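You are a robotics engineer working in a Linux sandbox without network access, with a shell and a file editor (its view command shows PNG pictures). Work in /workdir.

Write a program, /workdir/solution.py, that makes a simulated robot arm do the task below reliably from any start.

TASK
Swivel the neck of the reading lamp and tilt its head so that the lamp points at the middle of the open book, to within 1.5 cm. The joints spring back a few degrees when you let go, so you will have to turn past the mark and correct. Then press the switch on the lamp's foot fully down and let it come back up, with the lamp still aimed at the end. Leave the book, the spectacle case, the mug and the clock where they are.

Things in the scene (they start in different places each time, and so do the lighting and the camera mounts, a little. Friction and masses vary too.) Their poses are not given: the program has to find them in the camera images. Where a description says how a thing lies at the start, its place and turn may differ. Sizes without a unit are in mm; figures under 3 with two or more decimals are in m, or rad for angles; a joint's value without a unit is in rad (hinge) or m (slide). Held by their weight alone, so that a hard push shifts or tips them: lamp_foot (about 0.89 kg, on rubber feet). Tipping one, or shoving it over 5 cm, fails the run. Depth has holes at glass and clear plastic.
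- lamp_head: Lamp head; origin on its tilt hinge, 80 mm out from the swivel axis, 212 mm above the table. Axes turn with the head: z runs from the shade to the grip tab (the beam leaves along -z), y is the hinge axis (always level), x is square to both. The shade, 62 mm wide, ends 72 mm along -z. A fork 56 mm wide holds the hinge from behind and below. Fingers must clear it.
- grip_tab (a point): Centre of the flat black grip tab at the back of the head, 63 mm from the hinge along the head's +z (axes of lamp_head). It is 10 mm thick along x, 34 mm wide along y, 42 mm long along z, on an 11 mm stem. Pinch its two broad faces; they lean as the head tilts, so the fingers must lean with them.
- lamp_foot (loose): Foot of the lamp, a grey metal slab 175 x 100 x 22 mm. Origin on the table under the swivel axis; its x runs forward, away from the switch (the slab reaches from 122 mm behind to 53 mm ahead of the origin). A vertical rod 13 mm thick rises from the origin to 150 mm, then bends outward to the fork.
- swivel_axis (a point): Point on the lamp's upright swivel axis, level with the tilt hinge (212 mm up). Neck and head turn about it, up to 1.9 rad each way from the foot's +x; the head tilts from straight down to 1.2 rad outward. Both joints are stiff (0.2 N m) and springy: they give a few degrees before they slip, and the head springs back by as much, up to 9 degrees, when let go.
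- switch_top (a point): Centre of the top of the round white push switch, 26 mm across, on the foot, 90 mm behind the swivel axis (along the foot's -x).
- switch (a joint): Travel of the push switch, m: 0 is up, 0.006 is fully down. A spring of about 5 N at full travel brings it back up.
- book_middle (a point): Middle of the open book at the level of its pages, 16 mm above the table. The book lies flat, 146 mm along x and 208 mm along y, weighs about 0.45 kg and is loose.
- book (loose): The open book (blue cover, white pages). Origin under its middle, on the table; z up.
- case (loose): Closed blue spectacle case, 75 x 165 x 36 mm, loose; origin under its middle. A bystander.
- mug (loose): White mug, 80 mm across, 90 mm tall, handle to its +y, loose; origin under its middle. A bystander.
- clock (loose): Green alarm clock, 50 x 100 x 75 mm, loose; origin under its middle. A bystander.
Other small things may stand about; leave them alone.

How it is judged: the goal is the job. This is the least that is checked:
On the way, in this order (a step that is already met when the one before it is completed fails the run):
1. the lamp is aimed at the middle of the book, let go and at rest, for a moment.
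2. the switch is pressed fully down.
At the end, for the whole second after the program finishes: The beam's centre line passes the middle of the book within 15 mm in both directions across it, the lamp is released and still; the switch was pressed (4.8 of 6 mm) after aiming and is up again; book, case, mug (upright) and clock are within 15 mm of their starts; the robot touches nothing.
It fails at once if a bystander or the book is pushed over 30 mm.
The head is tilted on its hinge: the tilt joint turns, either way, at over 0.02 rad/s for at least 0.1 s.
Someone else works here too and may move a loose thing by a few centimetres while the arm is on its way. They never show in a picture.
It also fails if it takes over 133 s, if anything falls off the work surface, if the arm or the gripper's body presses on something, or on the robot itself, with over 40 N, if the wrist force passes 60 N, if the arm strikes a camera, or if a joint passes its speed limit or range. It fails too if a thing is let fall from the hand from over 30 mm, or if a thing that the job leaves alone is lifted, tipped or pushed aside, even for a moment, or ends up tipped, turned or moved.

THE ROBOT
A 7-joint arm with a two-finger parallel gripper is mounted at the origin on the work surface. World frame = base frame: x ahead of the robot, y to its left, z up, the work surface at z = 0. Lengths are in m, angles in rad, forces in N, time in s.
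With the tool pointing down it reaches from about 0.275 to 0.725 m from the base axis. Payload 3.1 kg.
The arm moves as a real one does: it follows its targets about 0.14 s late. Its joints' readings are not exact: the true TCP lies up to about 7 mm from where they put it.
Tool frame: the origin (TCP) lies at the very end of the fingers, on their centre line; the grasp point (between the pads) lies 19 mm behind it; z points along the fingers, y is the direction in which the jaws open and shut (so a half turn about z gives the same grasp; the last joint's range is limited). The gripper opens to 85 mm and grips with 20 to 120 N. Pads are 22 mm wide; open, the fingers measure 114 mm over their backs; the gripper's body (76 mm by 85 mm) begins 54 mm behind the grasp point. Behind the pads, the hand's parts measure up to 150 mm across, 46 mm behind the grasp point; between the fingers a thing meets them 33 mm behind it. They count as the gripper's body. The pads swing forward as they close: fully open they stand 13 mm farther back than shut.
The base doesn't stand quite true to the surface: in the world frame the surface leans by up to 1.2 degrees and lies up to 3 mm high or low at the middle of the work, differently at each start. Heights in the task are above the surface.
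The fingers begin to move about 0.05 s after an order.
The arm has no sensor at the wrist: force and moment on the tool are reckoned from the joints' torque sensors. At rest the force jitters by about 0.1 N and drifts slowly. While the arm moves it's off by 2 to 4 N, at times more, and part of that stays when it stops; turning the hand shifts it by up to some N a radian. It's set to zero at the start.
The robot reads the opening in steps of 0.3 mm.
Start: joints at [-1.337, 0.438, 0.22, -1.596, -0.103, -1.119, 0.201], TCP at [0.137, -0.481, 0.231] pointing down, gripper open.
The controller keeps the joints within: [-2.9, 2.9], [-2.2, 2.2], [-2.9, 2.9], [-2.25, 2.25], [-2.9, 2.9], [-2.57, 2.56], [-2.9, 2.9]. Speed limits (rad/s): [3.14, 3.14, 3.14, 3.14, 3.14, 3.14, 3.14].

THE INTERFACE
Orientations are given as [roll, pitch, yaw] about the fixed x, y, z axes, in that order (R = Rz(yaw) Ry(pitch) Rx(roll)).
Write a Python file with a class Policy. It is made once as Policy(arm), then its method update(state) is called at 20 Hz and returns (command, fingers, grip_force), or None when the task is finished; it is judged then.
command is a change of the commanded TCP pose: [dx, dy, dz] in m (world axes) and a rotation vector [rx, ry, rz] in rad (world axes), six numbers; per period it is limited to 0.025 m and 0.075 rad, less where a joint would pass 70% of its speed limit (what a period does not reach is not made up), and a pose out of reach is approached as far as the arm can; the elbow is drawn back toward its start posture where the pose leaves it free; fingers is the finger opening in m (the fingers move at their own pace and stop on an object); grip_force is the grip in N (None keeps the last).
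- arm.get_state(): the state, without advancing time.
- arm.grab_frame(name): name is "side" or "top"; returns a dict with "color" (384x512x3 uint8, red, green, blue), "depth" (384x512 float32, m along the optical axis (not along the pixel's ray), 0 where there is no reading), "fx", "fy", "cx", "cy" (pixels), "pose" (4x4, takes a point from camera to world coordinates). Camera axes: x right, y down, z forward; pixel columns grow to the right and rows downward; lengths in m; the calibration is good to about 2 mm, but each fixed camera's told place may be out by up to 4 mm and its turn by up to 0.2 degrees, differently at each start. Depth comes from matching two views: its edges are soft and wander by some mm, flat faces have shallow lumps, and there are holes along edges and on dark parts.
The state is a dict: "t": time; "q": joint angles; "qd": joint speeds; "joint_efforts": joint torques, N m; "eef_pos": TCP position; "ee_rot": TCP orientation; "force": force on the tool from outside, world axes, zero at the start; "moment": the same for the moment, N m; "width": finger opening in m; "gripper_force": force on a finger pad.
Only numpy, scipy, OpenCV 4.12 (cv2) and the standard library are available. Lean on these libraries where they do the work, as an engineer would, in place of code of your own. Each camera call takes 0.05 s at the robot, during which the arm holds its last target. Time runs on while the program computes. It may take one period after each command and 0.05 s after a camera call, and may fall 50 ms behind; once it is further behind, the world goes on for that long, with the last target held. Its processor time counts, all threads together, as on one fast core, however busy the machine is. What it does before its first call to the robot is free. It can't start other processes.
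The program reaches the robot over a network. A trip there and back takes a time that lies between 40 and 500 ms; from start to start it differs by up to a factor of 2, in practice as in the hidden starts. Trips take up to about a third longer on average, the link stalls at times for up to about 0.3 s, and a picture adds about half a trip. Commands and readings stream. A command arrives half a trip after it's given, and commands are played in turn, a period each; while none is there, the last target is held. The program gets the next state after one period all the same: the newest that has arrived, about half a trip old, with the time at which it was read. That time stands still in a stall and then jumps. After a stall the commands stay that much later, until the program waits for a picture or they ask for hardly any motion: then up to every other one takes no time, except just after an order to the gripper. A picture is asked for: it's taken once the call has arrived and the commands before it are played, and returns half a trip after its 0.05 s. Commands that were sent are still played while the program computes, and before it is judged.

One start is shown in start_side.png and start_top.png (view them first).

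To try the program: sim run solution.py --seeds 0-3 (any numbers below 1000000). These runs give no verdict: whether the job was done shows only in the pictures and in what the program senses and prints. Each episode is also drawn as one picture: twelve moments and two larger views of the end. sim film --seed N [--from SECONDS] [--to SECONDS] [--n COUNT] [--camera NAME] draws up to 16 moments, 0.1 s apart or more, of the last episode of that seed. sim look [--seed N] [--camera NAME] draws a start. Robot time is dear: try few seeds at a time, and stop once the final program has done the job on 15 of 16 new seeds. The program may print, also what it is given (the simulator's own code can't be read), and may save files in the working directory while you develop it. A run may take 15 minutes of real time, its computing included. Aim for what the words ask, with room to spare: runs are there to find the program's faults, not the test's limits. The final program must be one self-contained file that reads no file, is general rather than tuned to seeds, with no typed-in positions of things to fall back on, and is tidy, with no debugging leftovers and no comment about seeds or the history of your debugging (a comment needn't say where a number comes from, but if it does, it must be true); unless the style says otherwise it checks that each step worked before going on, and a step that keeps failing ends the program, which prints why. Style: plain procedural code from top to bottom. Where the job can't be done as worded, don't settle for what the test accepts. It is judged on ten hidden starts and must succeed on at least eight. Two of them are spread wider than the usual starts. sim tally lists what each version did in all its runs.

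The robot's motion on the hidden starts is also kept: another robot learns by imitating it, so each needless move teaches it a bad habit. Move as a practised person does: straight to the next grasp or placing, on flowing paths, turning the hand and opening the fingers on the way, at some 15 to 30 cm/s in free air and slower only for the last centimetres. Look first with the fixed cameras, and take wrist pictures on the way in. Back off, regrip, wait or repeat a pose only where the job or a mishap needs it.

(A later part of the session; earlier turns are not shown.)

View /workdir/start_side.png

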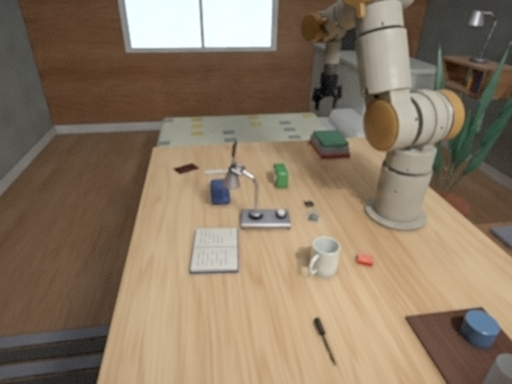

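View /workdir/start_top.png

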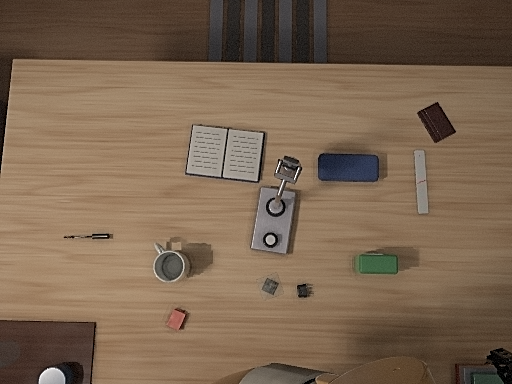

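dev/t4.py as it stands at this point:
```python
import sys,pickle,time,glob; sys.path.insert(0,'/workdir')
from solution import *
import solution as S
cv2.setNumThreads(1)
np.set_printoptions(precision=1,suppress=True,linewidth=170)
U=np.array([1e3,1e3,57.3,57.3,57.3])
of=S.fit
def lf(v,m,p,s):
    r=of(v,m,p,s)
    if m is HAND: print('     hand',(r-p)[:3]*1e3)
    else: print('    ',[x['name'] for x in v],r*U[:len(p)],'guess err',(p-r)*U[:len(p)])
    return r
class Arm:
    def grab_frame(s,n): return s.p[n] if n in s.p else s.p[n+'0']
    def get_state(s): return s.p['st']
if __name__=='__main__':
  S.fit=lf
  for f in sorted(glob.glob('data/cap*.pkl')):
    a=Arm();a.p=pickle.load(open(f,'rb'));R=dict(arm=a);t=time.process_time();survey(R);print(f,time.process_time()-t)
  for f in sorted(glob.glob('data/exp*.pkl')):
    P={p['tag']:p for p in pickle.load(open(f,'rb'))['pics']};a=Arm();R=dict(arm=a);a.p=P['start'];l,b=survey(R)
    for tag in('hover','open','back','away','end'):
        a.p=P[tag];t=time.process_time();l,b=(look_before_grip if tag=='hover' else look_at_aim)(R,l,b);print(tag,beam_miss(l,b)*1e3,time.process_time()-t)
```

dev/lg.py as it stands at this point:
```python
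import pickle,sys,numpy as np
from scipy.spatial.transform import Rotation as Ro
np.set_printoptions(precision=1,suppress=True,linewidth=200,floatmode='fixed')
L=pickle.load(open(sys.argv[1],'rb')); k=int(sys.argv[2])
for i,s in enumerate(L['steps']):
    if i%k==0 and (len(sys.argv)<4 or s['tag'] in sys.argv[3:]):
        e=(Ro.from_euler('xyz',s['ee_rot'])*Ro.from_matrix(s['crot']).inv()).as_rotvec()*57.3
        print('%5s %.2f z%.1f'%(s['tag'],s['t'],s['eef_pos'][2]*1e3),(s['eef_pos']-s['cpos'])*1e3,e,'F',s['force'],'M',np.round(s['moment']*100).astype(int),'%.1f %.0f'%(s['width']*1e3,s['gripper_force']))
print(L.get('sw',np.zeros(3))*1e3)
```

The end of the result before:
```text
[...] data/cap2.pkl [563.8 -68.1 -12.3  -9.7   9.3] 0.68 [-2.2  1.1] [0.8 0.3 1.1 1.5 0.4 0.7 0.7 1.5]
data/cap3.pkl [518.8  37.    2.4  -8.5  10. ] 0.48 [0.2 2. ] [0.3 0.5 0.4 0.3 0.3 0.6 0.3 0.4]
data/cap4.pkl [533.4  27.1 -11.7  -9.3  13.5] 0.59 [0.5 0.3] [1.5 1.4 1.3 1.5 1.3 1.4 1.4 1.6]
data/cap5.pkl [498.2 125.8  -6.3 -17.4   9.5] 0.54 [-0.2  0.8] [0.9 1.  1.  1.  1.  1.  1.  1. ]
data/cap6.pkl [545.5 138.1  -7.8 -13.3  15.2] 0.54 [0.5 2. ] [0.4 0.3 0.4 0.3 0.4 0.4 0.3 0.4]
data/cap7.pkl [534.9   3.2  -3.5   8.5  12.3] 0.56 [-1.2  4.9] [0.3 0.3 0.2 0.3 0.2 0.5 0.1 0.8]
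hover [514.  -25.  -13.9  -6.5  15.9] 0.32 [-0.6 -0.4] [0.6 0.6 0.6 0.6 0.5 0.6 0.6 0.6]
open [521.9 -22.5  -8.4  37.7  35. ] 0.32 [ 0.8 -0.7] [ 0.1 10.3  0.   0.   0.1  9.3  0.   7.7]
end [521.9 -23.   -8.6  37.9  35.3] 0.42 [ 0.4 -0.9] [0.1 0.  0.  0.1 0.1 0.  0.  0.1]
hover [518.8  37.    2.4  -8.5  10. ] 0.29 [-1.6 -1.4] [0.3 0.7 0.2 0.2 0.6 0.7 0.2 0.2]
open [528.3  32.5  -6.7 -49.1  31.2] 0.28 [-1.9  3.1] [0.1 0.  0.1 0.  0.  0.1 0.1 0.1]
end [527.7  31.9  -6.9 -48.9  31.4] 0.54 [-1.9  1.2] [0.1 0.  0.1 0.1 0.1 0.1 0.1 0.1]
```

```bash
cd /workdir; sim run dev/logged.py --seeds 0-3
```

```text
seed 0: ran (31.36 s, 2.52 s of it while the program computed)
  peaks (forces smoothed over 0.04 s; joint_speed as a share of its limit): {'wrist_N': 24.18, 'joint_speed': 0.5}
  printed:
      1.8 survey           [514.  -25.  -13.9  -6.5  15.9] [690.1 121.3  10.9] mark [39.7 37.2] run 0
      6.0 look_before_grip [514.  -25.  -13.9  -6.5  15.9] [690.1 121.3  10.9] mark [39.7 37.2] he [ 2.7 -5.6  9. ] sync [ 0.2 -3.   1.9]
          turn to [46.7 44.2]
          turn to [39.7 37.2]
     13.1 look_at_aim      [516.1 -23.5 -13.3  39.2  39. ] [690.3 121.4  11. ] mark [39.8 36.8] he [0. 0. 0.] sync [ 0. -0.  0.]
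    turn 1: the beam is 12.5 mm from the middle of the book
          turn to [39.8 31.6]
          turn to [39.8 36.8]
     17.9 look_at_aim      [516.2 -23.6 -13.3  39.3  39.2] [690.3 121.4  10.9] mark [39.8 36.8] he [0. 0. 0.] sync [-0.2 -0.3 -0.2]
    turn 2: the beam is 13.3 mm from the middle of the book
          turn to [39.8 29.2]
          turn to [39.8 36.8]
     22.8 look_at_aim      [516.1 -23.5 -13.3  39.4  35.6] [690.3 121.4  11. ] mark [39.8 36.8] he [0. 0. 0.] sync [0.2 0.2 0.3]
    turn 3: the beam is 6.6 mm from the middle of the book
     29.9 look_at_aim      [516.6 -24.4 -13.4  40.   36.1] [690.3 121.4  10.9] mark [40.  36.8] he [0. 0. 0.] sync [0.3 0.1 0.2]
    switch pressed: the beam is 3.9 mm from the middle of the book
seed 1: ran (28.58 s, 1.84 s of it while the program computed)
  peaks (forces smoothed over 0.04 s; joint_speed as a share of its limit): {'wrist_N': 18.73, 'joint_speed': 0.34}
  printed:
      1.9 survey           [555.4  -1.4  13.1   8.3  10. ] [664.5 192.3 -14.1] mark [60.6 36. ] run 0
      6.3 look_before_grip [555.4  -1.4  13.1   8.3  10. ] [665.6 198.3 -14.3] mark [61.1 37.1] he [-2.4 -1.9  4. ] sync [-0.6 -0.7  0.2]
          turn to [68.1 44.1]
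          turn to [61.1 37.1]
     13.9 look_at_aim      [564.5   2.1  16.5  61.8  38.4] [664.4 192.3 -14.2] mark [62.3 34.5] he [0. 0. 0.] sync [0.1 0.4 0.3]
    turn 1: the beam is 20.4 mm from the middle of the book
          turn to [62.3 28.8]
          turn to [62.3 34.5]
     19.3 look_at_aim      [566.4   4.3  17.3  62.5  35.2] [664.4 192.3 -14.2] mark [62.5 34. ] he [0. 0. 0.] sync [-0.1  0.1 -0.4]
    turn 2: the beam is 6.5 mm from the middle of the book
     27.1 look_at_aim      [565.8   4.3  17.5  62.4  35.5] [664.5 192.2 -14. ] mark [62.3 34. ] he [0. 0. 0.] sync [ 0.3 -0.   0.2]
    switch pressed: the beam is 7.3 mm from the middle of the book
seed 2: ran (73.88 s, 5.65 s of it while the program computed)
  peaks (forces smoothed over 0.04 s; joint_speed as a share of its limit): {'wrist_N': 12.35, 'joint_speed': 0.54}
  printed:
      2.0 survey           [533.4  27.1 -11.7  -9.3  13.5] [670.6 145.5  -2.4] mark [40.8 27.3] run 0
      6.2 look_before_grip [533.4  27.1 -11.7  -9.3  13.5] [670.6 145.5  -2.4] mark [40.8 27.3] he [ 4.2 -3.7  5.2] sync [-0.1 -3.2  1.8]
          turn to [47.8 34.3]
          turn to [40.8 27.3]
     13.7 look_at_aim      [545.   29.   -6.6  43.6  30.1] [675.  146.2   0.5] mark [42.1 25.9] he [0. 0. 0.] sync [0.4 0.1 0.2]
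    turn 1: the beam is 19.3 mm from the middle of the book
          turn to [37.9 21.7]
          turn to [42.1 25.9]
     19.4 look_at_aim      [556.6  30.1  -7.3  39.6  27. ] [682.2 147.2   5.2] mark [43.  25.1] he [0. 0. 0.] sync [ 0.  -0.2 -0. ]
    turn 2: the beam is 13.4 mm from the middle of the book
          turn to [44.7 19.7]
          turn to [43.  25.1]
     25.1 look_at_aim      [560.2  35.7  -6.8  41.6  31.6] [683.9 147.4   6.3] mark [42.1 23.9] he [0. 0. 0.] sync [0.  0.2 0. ]
    turn 3: the beam is 33.9 mm from the middle of the book
          turn to [42.1 11.9]
          turn to [42.1 23.9]
     31.6 look_at_aim      [568.5  40.6  -5.1  43.8  23.6] [688.4 148.9   8.5] mark [42.1 22.6] he [0. 0. 0.] sync [-0.1 -0.  -0. ]
    turn 4: the beam is 6.2 mm from the middle of the book
     41.1 look_at_aim      [568.9  40.5  -5.2  44.7  18.4] [688.6 148.8   8.5] mark [42.2 22.6] he [0. 0. 0.] sync [0.3 0.1 0.2]
    switch pressed: the beam is 17.7 mm from the middle of the book
     44.6 look_before_grip [568.9  40.5  -5.2  44.7  18.4] [688.6 148.8   8.5] mark [42.2 22.6] he [ 1.3 -0.2  0. ] sync [-0.4  0.3 -0.1]
          turn to [39.1 34.2]
          turn to [42.2 22.6]
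     50.9 look_at_aim      [572.3  43.4  -3.3  47.4  40.8] [688.9 149.1   8.5] mark [42.2 21.5] he [0. 0. 0.] sync [ 0.1 -0.3 -0.1]
    turn 1: the beam is 93.7 mm from the middle of the book
          turn to [33.9 20.4]
          turn to [42.2 21.5]
     57.3 look_at_aim      [580.4  45.7 -11.3  37.7  27.2] [698.8 152.3  12.8] mark [42. 22.] he [0. 0. 0.] sync [0.  0.1 0. ]
    turn 2: the beam is 24.8 mm from the middle of the book
          turn to [45.8 15.2]
          turn to [42. 22.]
     63.5 look_at_aim      [588.   50.   -5.3  43.2  21.9] [702.4 154.1  14.2] mark [42.3 20.9] he [0. 0. 0.] sync [-0. -0. -0.]
    turn 3: the beam is 4.8 mm from the middle of the book
     72.3 look_at_aim      [588.4  50.9  -4.9  44.1  20.2] [702.6 154.2  14.2] mark [42.1 20.7] he [0. 0. 0.] sync [-0.  -0.1 -0. ]
    switch pressed: the beam is 5.6 mm from the middle of the book
seed 3: ran (41.84 s, 2.82 s of it while the program computed)
  peaks (forces smoothed over 0.04 s; joint_speed as a share of its limit): {'wrist_N': 22.94, 'joint_speed': 0.35}
  printed:
      1.9 survey           [518.8  37.    2.4  -8.5  10. ] [ 648.6 -126.1  -19.9] mark [-51.5  33.2] run 0
      6.8 look_before_grip [518.8  37.    2.4  -8.5  10. ] [ 648.6 -126.1  -19.9] mark [-51.5  33.2] he [ 1.7 -4.7  8.2] sync [-1.  -0.1  0.2]
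          turn to [-58.5  40.2]
          turn to [-51.5  33.2]
     14.4 look_at_aim      [524.8  37.9  -0.9 -51.   33.7] [ 648.5 -126.   -19.9] mark [-52.9  32.6] he [0. 0. 0.] sync [ 0.1 -0.3  0. ]
    turn 1: the beam is 8.7 mm from the middle of the book
          turn to [-60.4  26. ]
          turn to [-52.9  32.6]
     20.2 look_at_aim      [524.8  38.   -0.8 -53.7  33.4] [ 648.5 -125.9  -20. ] mark [-53.   32.6] he [0. 0. 0.] sync [-0.2  0.3 -0.5]
    turn 2: the beam is 5.0 mm from the middle of the book
     33.0 look_at_aim      [523.9  37.2  -1.  -53.1  33.7] [ 648.4 -126.   -19.9] mark [-52.7  32.6] he [0. 0. 0.] sync [ 0.1 -0.2  0.4]
     40.3 look_at_aim      [523.9  37.2  -0.9 -53.   33.7] [ 648.4 -125.9  -19.9] mark [-52.6  32.6] he [0. 0. 0.] sync [0.1 0.  0.1]
    switch pressed: the beam is 5.6 mm from the middle of the book
seed 0 drawn, picture: /workdir/pics/film_15_0.png
seed 1 drawn, picture: /workdir/pics/film_15_1.png
seed 2 drawn, picture: /workdir/pics/film_15_2.png
seed 3 drawn, picture: /workdir/pics/film_15_3.png
4 run
```

```bash
cd /workdir; ls data; cat > dev/v6.py <<'E'
from t4 import *
G=pickle.load(open(sys.argv[1],'rb'));a=Arm();R=dict(arm=a);a.p=G['pics'][0];l,b=survey(R);print(l*U);cols=[]
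for p in G['pics'][1:]:
    a.p=p
    if p['tag']=='look_before_grip': look_before_grip(R,l,b)
    V,h=take_views(R,[n for n in('top','side') if n in p]);col=[];l=p.get('l',l)
    for v in V:
        v=hide(v,(HAND,JAWS,WRIST),h,.32);u,w=project(v,np.r_[l[:2],.2]+[.04,0,0]).astype(int);o=np.array([u-45,w-60]);k=3.5
        im=v['color'][...,::-1].copy();im[v['hidden'],0]=np.minimum(im[v['hidden'],0].astype(int)+50,255)
        im=cv2.resize(im[o[1]:o[1]+115,o[0]:o[0]+90],None,fx=k,fy=k,interpolation=cv2.INTER_CUBIC)
        for M,q,ss,c in((LAMP,l,(2,6,10,16,18),(0,255,0)),(HAND,h,(1,6),(0,0,255))):
            px=(project(v,place(M,q))-o+.5)*k-.5
            for s in ss: cv2.polylines(im,[cv2.convexHull(np.rint(px[M['corner_solid']==s]).astype(np.int32))],True,c)
        col.append(im)
    cols.append(np.vstack([col[0]*0]*(2-len(col))+col))
while len(cols)>6 and len(cols)%6: cols.append(cols[0]*0)
cv2.imwrite('pics/v.png',np.vstack([np.hstack(cols[i:i+6]) for i in range(0,len(cols),6)]))
E
python3 dev/v6.py data/run00.pkl; python3 dev/lg.py data/run00.pkl 3 grip_tab turn_head let_go | head -64
```

View /workdir/pics/v.png

```text
cap0.pkl
cap1.pkl
cap2.pkl
cap3.pkl
cap4.pkl
cap5.pkl
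cap6.pkl
cap7.pkl
dims.json
exp0.pkl
exp1.pkl
fit0.pk
run00.pkl
[533.4  27.1 -11.7  -9.4  13.5]
grip_tab 6.31 z323.5 [ 0.3 -0.7  1.7] [-0.0 -0.0 -0.0] F [-0.6 -1.0  1.2] M [ 8 34 11] 45.0 0
grip_tab 6.48 z323.5 [ 1.2 -4.3 11.9] [-0.1  0.0 -0.0] F [-0.7 -1.2  1.2] M [ 7 32 11] 45.0 0
grip_tab 6.64 z323.7 [-1.7 -6.1 31.5] [-0.2  0.0 -0.1] F [-0.9 -0.9  1.3] M [ 6 32  9] 45.0 0
grip_tab 6.83 z323.7 [-6.4 -5.8 52.1] [-0.3  0.1 -0.1] F [-0.9 -0.9  1.2] M [ 7 31 10] 45.0 0
grip_tab 6.97 z323.6 [-9.8 -5.7 66.2] [-0.4  0.1 -0.2] F [-1.2 -1.0  1.3] M [ 7 33  8] 45.0 0
grip_tab 7.12 z322.5 [-8.8 -4.7 69.0] [-0.4 -0.3 -0.1] F [-1.0 -1.2  1.8] M [ 6 28 11] 45.0 0
grip_tab 7.24 z317.4 [-9.0 -2.2 64.0] [-0.3 -0.3 -0.1] F [-2.6 -1.0  2.0] M [ 4 27 11] 45.0 0
grip_tab 7.42 z295.7 [-8.9  2.0 42.3] [ 0.1 -0.0 -0.0] F [-0.4  0.3  0.4] M [ 6 32  0] 45.0 0
grip_tab 7.58 z273.7 [-4.5  1.8 20.3] [ 0.1  0.0 -0.0] F [-1.1 -1.3  0.2] M [ 5 24 13] 45.0 0
grip_tab 7.72 z258.4 [-1.5  0.9  5.0] [0.1 0.1 0.0] F [-0.3 -2.2 -2.4] M [ 2  8 18] 45.0 0
grip_tab 7.88 z254.0 [0.1 0.4 0.6] [ 0.0  0.0 -0.0] F [-0.7 -1.3 -1.5] M [ 1 12 12] 43.7 0
grip_tab 8.02 z253.5 [-0.3 -0.5  0.0] [-0.1  0.0  0.0] F [-0.3 -1.9 -0.7] M [ 4 17 15] 23.1 0
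turn_head 8.17 z252.3 [-1.3 -0.8 -1.1] [-0.2  0.2  0.0] F [-0.8 -0.7 -1.4] M [23 64 16] 9.5 34
turn_head 8.34 z252.6 [-0.8 -1.4 -0.5] [-0.0  0.4 -0.8] F [-3.8 -1.4 -4.2] M [ -1 115  13] 9.5 34
turn_head 8.43 z252.7 [-0.3 -4.2  0.6] [ 0.1  1.3 -3.1] F [-3.6 -1.6 -4.6] M [ -5 121  14] 9.5 33
turn_head 8.55 z253.1 [ 0.9 -8.9  1.3] [ 0.3  2.8 -7.1] F [-3.2 -1.9 -5.2] M [ -3 111  18] 9.5 34
turn_head 8.65 z253.2 [  2.4 -14.2   1.8] [  0.3   4.5 -11.8] F [-3.1 -2.1 -5.7] M [ -4 115  20] 9.5 33
turn_head 8.91 z253.4 [  4.8 -19.2   2.4] [  0.2   6.3 -16.5] F [-2.3 -2.1 -6.2] M [ -4 108  19] 9.5 33
turn_head 9.06 z253.7 [  8.6 -23.2   3.1] [ -0.0   7.8 -20.6] F [-2.9 -1.8 -7.0] M [ -4 123  15] 9.5 33
turn_head 9.20 z252.5 [ 13.7 -25.6   2.4] [ -0.5   8.6 -23.4] F [ 1.1 -3.5  4.4] M [-28 -64  19] 9.5 35
turn_head 9.38 z252.5 [ 14.8 -24.0   2.9] [ -1.2   8.8 -23.8] F [ 0.3 -2.3  4.8] M [-45 -16 -13] 9.5 35
turn_head 9.53 z252.3 [ 15.7 -21.4   3.3] [ -2.0   8.6 -23.7] F [-0.7 -5.1  4.0] M [-49  -3   6] 9.5 34
turn_head 9.62 z252.1 [ 17.9 -22.6   3.7] [ -2.8   9.3 -25.8] F [-0.6 -2.9  4.2] M [-43  16 -13] 9.5 34
turn_head 9.80 z251.5 [ 18.7 -19.3   3.8] [ -3.5   8.6 -24.8] F [-0.7 -2.3  2.5] M [-47  26 -20] 9.5 34
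turn_head 9.95 z250.9 [ 19.8 -17.4   3.9] [ -4.2   8.3 -24.7] F [-0.4 -2.3  0.2] M [-45  25 -18] 9.5 34
turn_head 10.09 z250.5 [ 20.4 -15.9   4.1] [ -4.7   7.9 -24.6] F [ 0.7 -2.6 -0.1] M [-42  34 -15] 9.5 34
turn_head 10.21 z250.0 [ 20.1 -13.8   4.0] [ -4.9   7.3 -23.4] F [ 0.1 -2.8  0.3] M [-45  48 -12] 9.5 34
turn_head 10.43 z249.0 [15.8 -8.9  3.2] [ -4.0   5.2 -17.5] F [-0.2 -2.8  0.6] M [-42  60  -8] 9.5 34
turn_head 10.58 z248.8 [13.7 -5.8  2.9] [ -3.0   3.3 -12.7] F [-1.0 -2.1 -0.3] M [-15  91  -2] 9.5 35
turn_head 10.73 z248.6 [ 8.6 -3.3  2.5] [-1.6  1.4 -7.5] F [ 0.0  0.1 -1.4] M [-20 102  -7] 9.5 35
turn_head 10.88 z248.4 [ 1.3 -1.2  1.2] [ 0.9 -1.5 -1.2] F [-0.6 -0.7  0.7] M [24 50  0] 9.5 35
turn_head 11.03 z248.0 [-3.8  0.3 -0.3] [ 3.4 -4.2  4.1] F [ 0.4 -1.9  1.9] M [30 55 15] 9.5 35
turn_head 11.17 z247.5 [-6.6  3.4 -1.3] [ 4.5 -5.3  6.7] F [-0.1 -0.9  0.2] M [-37  82   0] 9.5 35
let_go 11.30 z247.6 [-6.1  0.7 -1.2] [ 4.8 -5.4  6.7] F [0.8 1.9 6.8] M [77 21  4] 9.5 35
let_go 11.47 z247.7 [-5.4  0.3 -1.1] [ 4.7 -5.0  5.9] F [0.4 0.8 7.2] M [90 -8 11] 9.5 35
let_go 11.62 z248.5 [-3.6 -0.1 -0.3] [ 3.5 -3.7  4.1] F [0.8 3.0 6.4] M [118 -45   1] 9.5 35
grip_tab 13.83 z249.0 [-1.3 -0.3 -0.5] [-0.1  0.1 -0.2] F [ 1.1 -1.8  0.5] M [-31  36  20] 45.0 0
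grip_tab 14.00 z249.0 [-6.0 -1.4 -1.9] [-0.9  1.0 -1.4] F [ 1.2 -2.1  0.2] M [-30  36  21] 45.0 0
grip_tab 14.12 z249.0 [-7.6 -2.4 -0.3] [-1.7  2.0 -2.7] F [ 1.1 -2.1  0.0] M [-30  36  20] 45.0 0
grip_tab 14.25 z249.0 [-7.8 -2.5  0.0] [-1.8  2.1 -2.8] F [ 1.3 -1.9  0.3] M [-31  36  21] 45.0 0
grip_tab 14.34 z249.0 [-7.8 -2.6  0.0] [-1.8  2.1 -2.8] F [ 1.3 -1.6 -0.0] M [-30  35  21] 45.0 0
grip_tab 14.58 z250.1 [-5.2  0.6  1.2] [-1.5  1.6 -1.9] F [0.5 0.9 0.8] M [-27  41  10] 45.0 0
grip_tab 14.71 z250.4 [-2.3  1.1  1.4] [-0.8  0.8 -0.9] F [ 1.4 -0.8 -0.6] M [-27  28  14] 45.0 0
grip_tab 14.85 z248.9 [-1.6  1.2 -0.1] [-0.1  0.4 -0.1] F [ 0.1 -0.9 -0.7] M [-31  31   7] 45.0 0
grip_tab 15.03 z248.5 [-1.6  2.2 -0.5] [0.0 0.2 0.3] F [-0.4 -0.0 -0.2] M [-30  36   2] 19.1 0
turn_head 15.20 z247.8 [-1.9  0.8 -0.8] [0.2 0.2 0.2] F [-3.3  0.0 -5.2] M [-64 142   8] 9.5 30
turn_head 15.32 z248.3 [-2.1 -1.5  0.0] [ 0.9 -0.7  0.6] F [-2.5  1.3 -4.6] M [-31 146  11] 9.5 30
turn_head 15.47 z248.4 [-4.3 -1.6 -0.9] [ 2.5 -2.7  2.4] F [-1.8  0.2 -5.8] M [-86 155   3] 9.5 30
turn_head 15.66 z248.6 [-6.9 -0.4 -1.7] [ 4.3 -4.9  4.3] F [-2.4  0.3 -6.7] M [-93 167   1] 9.5 30
turn_head 15.79 z248.9 [-8.1  0.1 -1.9] [ 5.2 -6.2  5.4] F [-2.6 -0.1 -6.4] M [-95 162   0] 9.5 30
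turn_head 15.95 z248.5 [-7.6  0.9 -2.3] [ 5.4 -6.3  5.1] F [-2.6  0.8 -5.5] M [-86 151   1] 9.5 29
turn_head 16.10 z248.9 [-5.1  0.0 -1.9] [ 4.3 -5.2  4.0] F [-2.4  0.3 -5.0] M [-89 147  -1] 9.5 29
turn_head 16.25 z249.9 [-1.2  0.5 -0.6] [ 1.9 -2.4  1.5] F [-0.5 -1.8 -7.1] M [-85 136  26] 9.5 29
turn_head 16.41 z250.9 [4.3 1.4 1.0] [-0.9  1.0 -1.9] F [-0.6 -1.1 -8.3] M [-59 103  17] 9.5 29
turn_head 16.56 z251.1 [6.7 1.1 1.6] [-2.3  2.7 -3.7] F [ 0.7 -0.3 -6.8] M [-49  86  18] 9.5 29
let_go 16.69 z251.1 [ 6.3 -0.5  1.7] [-2.5  3.1 -4.1] F [ 0.7 -1.0 -6.9] M [-46  69  15] 9.5 29
let_go 16.76 z251.1 [ 6.1 -0.8  1.6] [-2.6  3.1 -4.1] F [ 0.6 -1.4 -7.0] M [-47  63  15] 9.5 29
let_go 16.91 z251.0 [ 6.0 -0.3  1.6] [-2.7  2.9 -3.5] F [ 0.8 -1.3 -5.9] M [-39  74  17] 9.5 29
grip_tab 19.42 z249.4 [-1.6  0.3 -0.4] [-0.0  0.0  0.1] F [ 0.5 -0.6 -1.5] M [-21  23   9] 45.0 0
grip_tab 19.54 z249.4 [-8.0  1.3 -2.1] [-0.3  0.3  0.8] F [ 0.5 -0.3 -1.5] M [-20  23   7] 45.0 0
grip_tab 19.82 z249.4 [-12.4   1.2  -1.4] [-0.7  0.8  2.2] F [ 0.4 -0.6 -1.5] M [-21  23   6] 45.0 0
grip_tab 19.96 z249.4 [-12.6   1.1  -0.9] [-0.8  0.9  2.4] F [ 0.5 -0.4 -1.4] M [-21  23   6] 45.0 0
grip_tab 20.11 z249.4 [-12.6   0.5  -0.9] [-0.8  0.9  2.4] F [-0.2 -0.8 -1.8] M [-19  20   4] 45.0 0
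grip_tab 20.25 z250.9 [-10.7   0.2   0.7] [-0.7  0.7  2.1] F [-0.3 -0.4 -2.5] M [-17  21   6] 45.0 0
Traceback (most recent call last):
  File "/workdir/dev/lg.py", line 8, in <module>
    print('%5s %.2f z%.1f'%(s['tag'],s['t'],s['eef_pos'][2]*1e3),(s['eef_pos']-s['cpos'])*1e3,e,'F',s['force'],'M',np.round(s['moment']*100).astype(int),'%.1f %.0f'%(s['width']*1e3,s['gripper_force']))
    ~~~~~^^^^^^^^^^^^^^^^^^^^^^^^^^^^^^^^^^^^^^^^^^^^^^^^^^^^^^^^^^^^^^^^^^^^^^^^^^^^^^^^^^^^^^^^^^^^^^^^^^^^^^^^^^^^^^^^^^^^^^^^^^^^^^^^^^^^^^^^^^^^^^^^^^^^^^^^^^^^^^^^^^^^^^^^^^^^^^^^^^^^^^^^^^^^^^^^
BrokenPipeError: [Errno 32] Broken pipe
```

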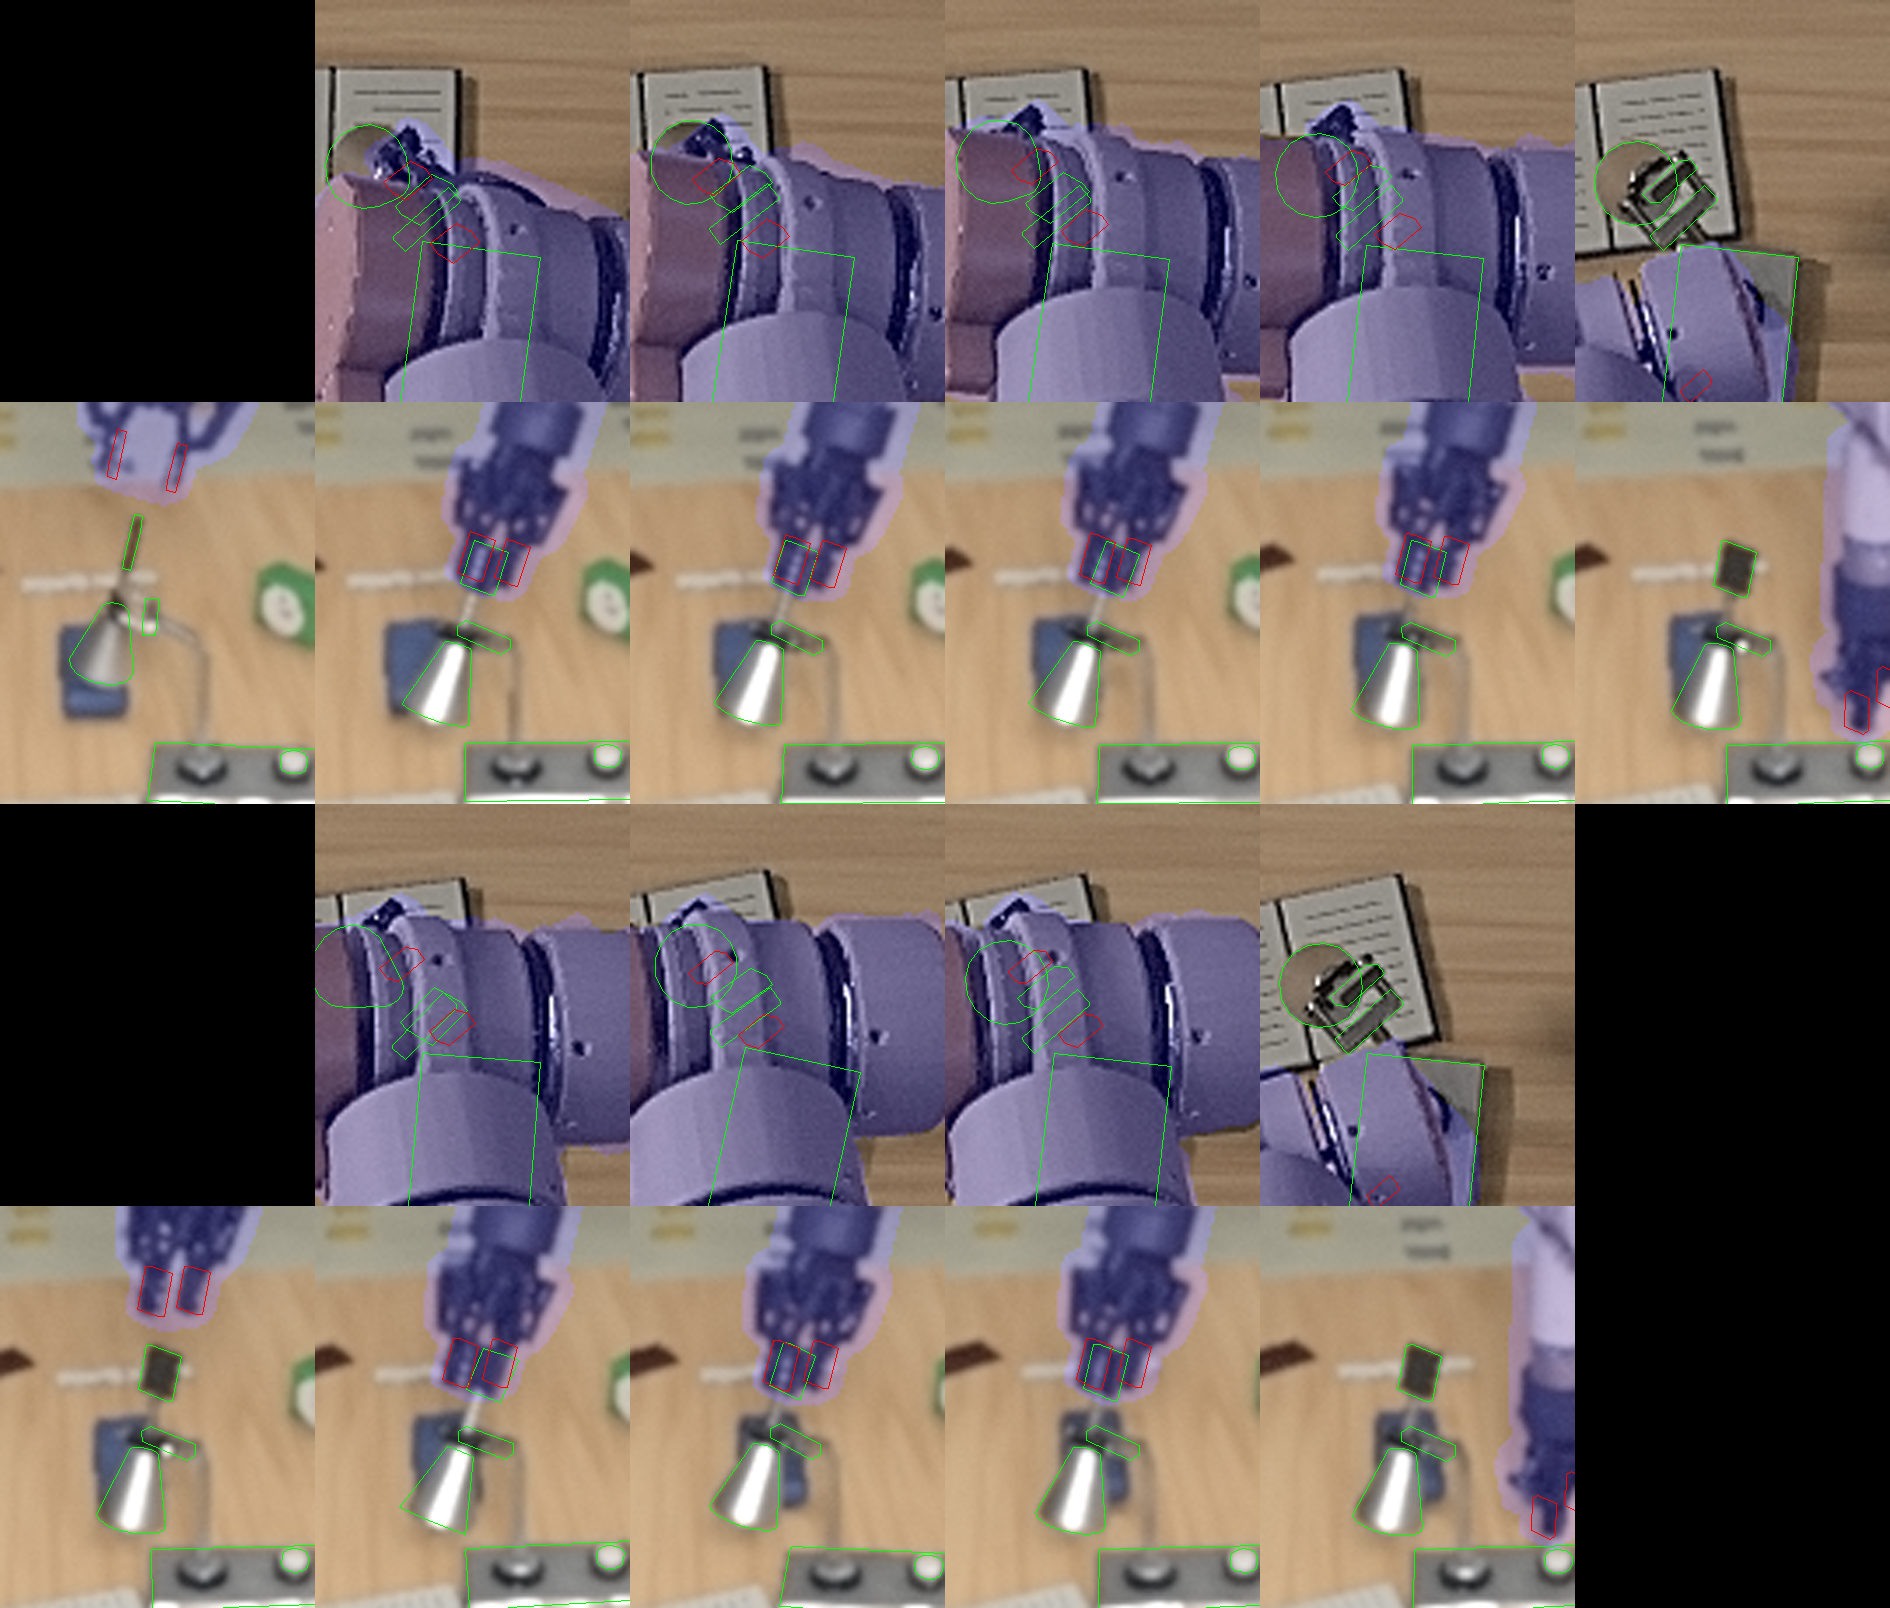

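```bash
cd /workdir; cat > dev/t6.py <<'E'
from t4 import *
def links6(p):
    Q=Rotation.from_rotvec([p[6],p[7],0]).as_matrix();o=np.array([p[0],p[1],0])
    return [(Q@a,o+Q@(b-o)+[0,0,p[5]]) for a,b in lamp_links(p[:5])]
M={**LAMP,'links':links6};ST=np.diag([.001,.001,.015,.015,.02,.001,.005,.005]);U8=np.r_[U,1e3,57.3,57.3]
rows=[]
for f in sorted(glob.glob('data/exp*.pkl')):
    P={p['tag']:p for p in pickle.load(open(f,'rb'))['pics']};a=Arm();R=dict(arm=a);a.p=P['start'];l,b=survey(R);r=[]
    for tag in('hover','grip','held','open'):
        a.p=P[tag];l,b=look_at_aim(R,l,b)
        V,h=take_views(R,['side','top']);V=[hide(v,(HAND,JAWS,WRIST),h,.32) for v in V]
        p=fit(V,M,np.r_[l,0,0,0],ST,.03);ax,hg=links6(p)[2]
        print(tag,p*U8,'hand in head',(R['position']-hg)@ax*1e3,'axis',R['axes'][:,2]@ax*57.3)
        u,w=project(V[0],hg).astype(int) if tag=='hover' else (u,w)
        r.append(cv2.resize(V[0]['color'][w-50:w+65,u-25:u+55,::-1],None,fx=6,fy=6,interpolation=cv2.INTER_CUBIC))
    rows.append(np.hstack(r))
cv2.imwrite('pics/v.png',np.vstack(rows))
E
python3 dev/t6.py; sim film --seed 2 --from 14.6 --to 17.9 --n 12 --camera side
```

View /workdir/pics/v.png

```text
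hover [513.4 -24.7 -13.9  -7.4  15.6   1.3  -1.2   0.3] hand in head [  0.8  -8.5 112.5] axis [  0.    1.1 -57.3]
grip [520.3 -26.  -14.   -7.   16.1   0.5  -0.8   0.2] hand in head [-4.7 -5.1 50.2] axis [ -0.6   0.7 -57.3]
held [521.8 -22.4  -8.4  42.9  41.5   0.9   0.2  -0.1] hand in head [-5.1  1.4 54.4] axis [  0.6   0.4 -57.3]
open [521.9 -22.8  -8.5  37.6  34.8   0.8  -0.2  -0. ] hand in head [-13.6   5.9  53.3] axis [  7.4   4.5 -56.6]
hover [519.3  36.1   2.3  -9.3   9.3  -0.3  -0.5  -0.2] hand in head [ -1.   -1.9 112.3] axis [  0.5   0.5 -57.3]
grip [521.9  36.2   1.8  -8.7   9.6  -0.6  -0.1  -0.3] hand in head [-2.9 -1.  48. ] axis [  0.2  -0.  -57.3]
held [528.7  32.6  -6.7 -53.8  36.4   0.6   0.5  -0.5] hand in head [-10.2  -5.4  52.9] axis [  2.1  -2.2 -57.2]
open [528.7  32.8  -6.6 -48.1  30.8   0.5   0.7  -0.6] hand in head [-15.8  -8.8  52.4] axis [  7.4  -5.8 -56.5]
picture: /workdir/pics/part_0_2.png
```

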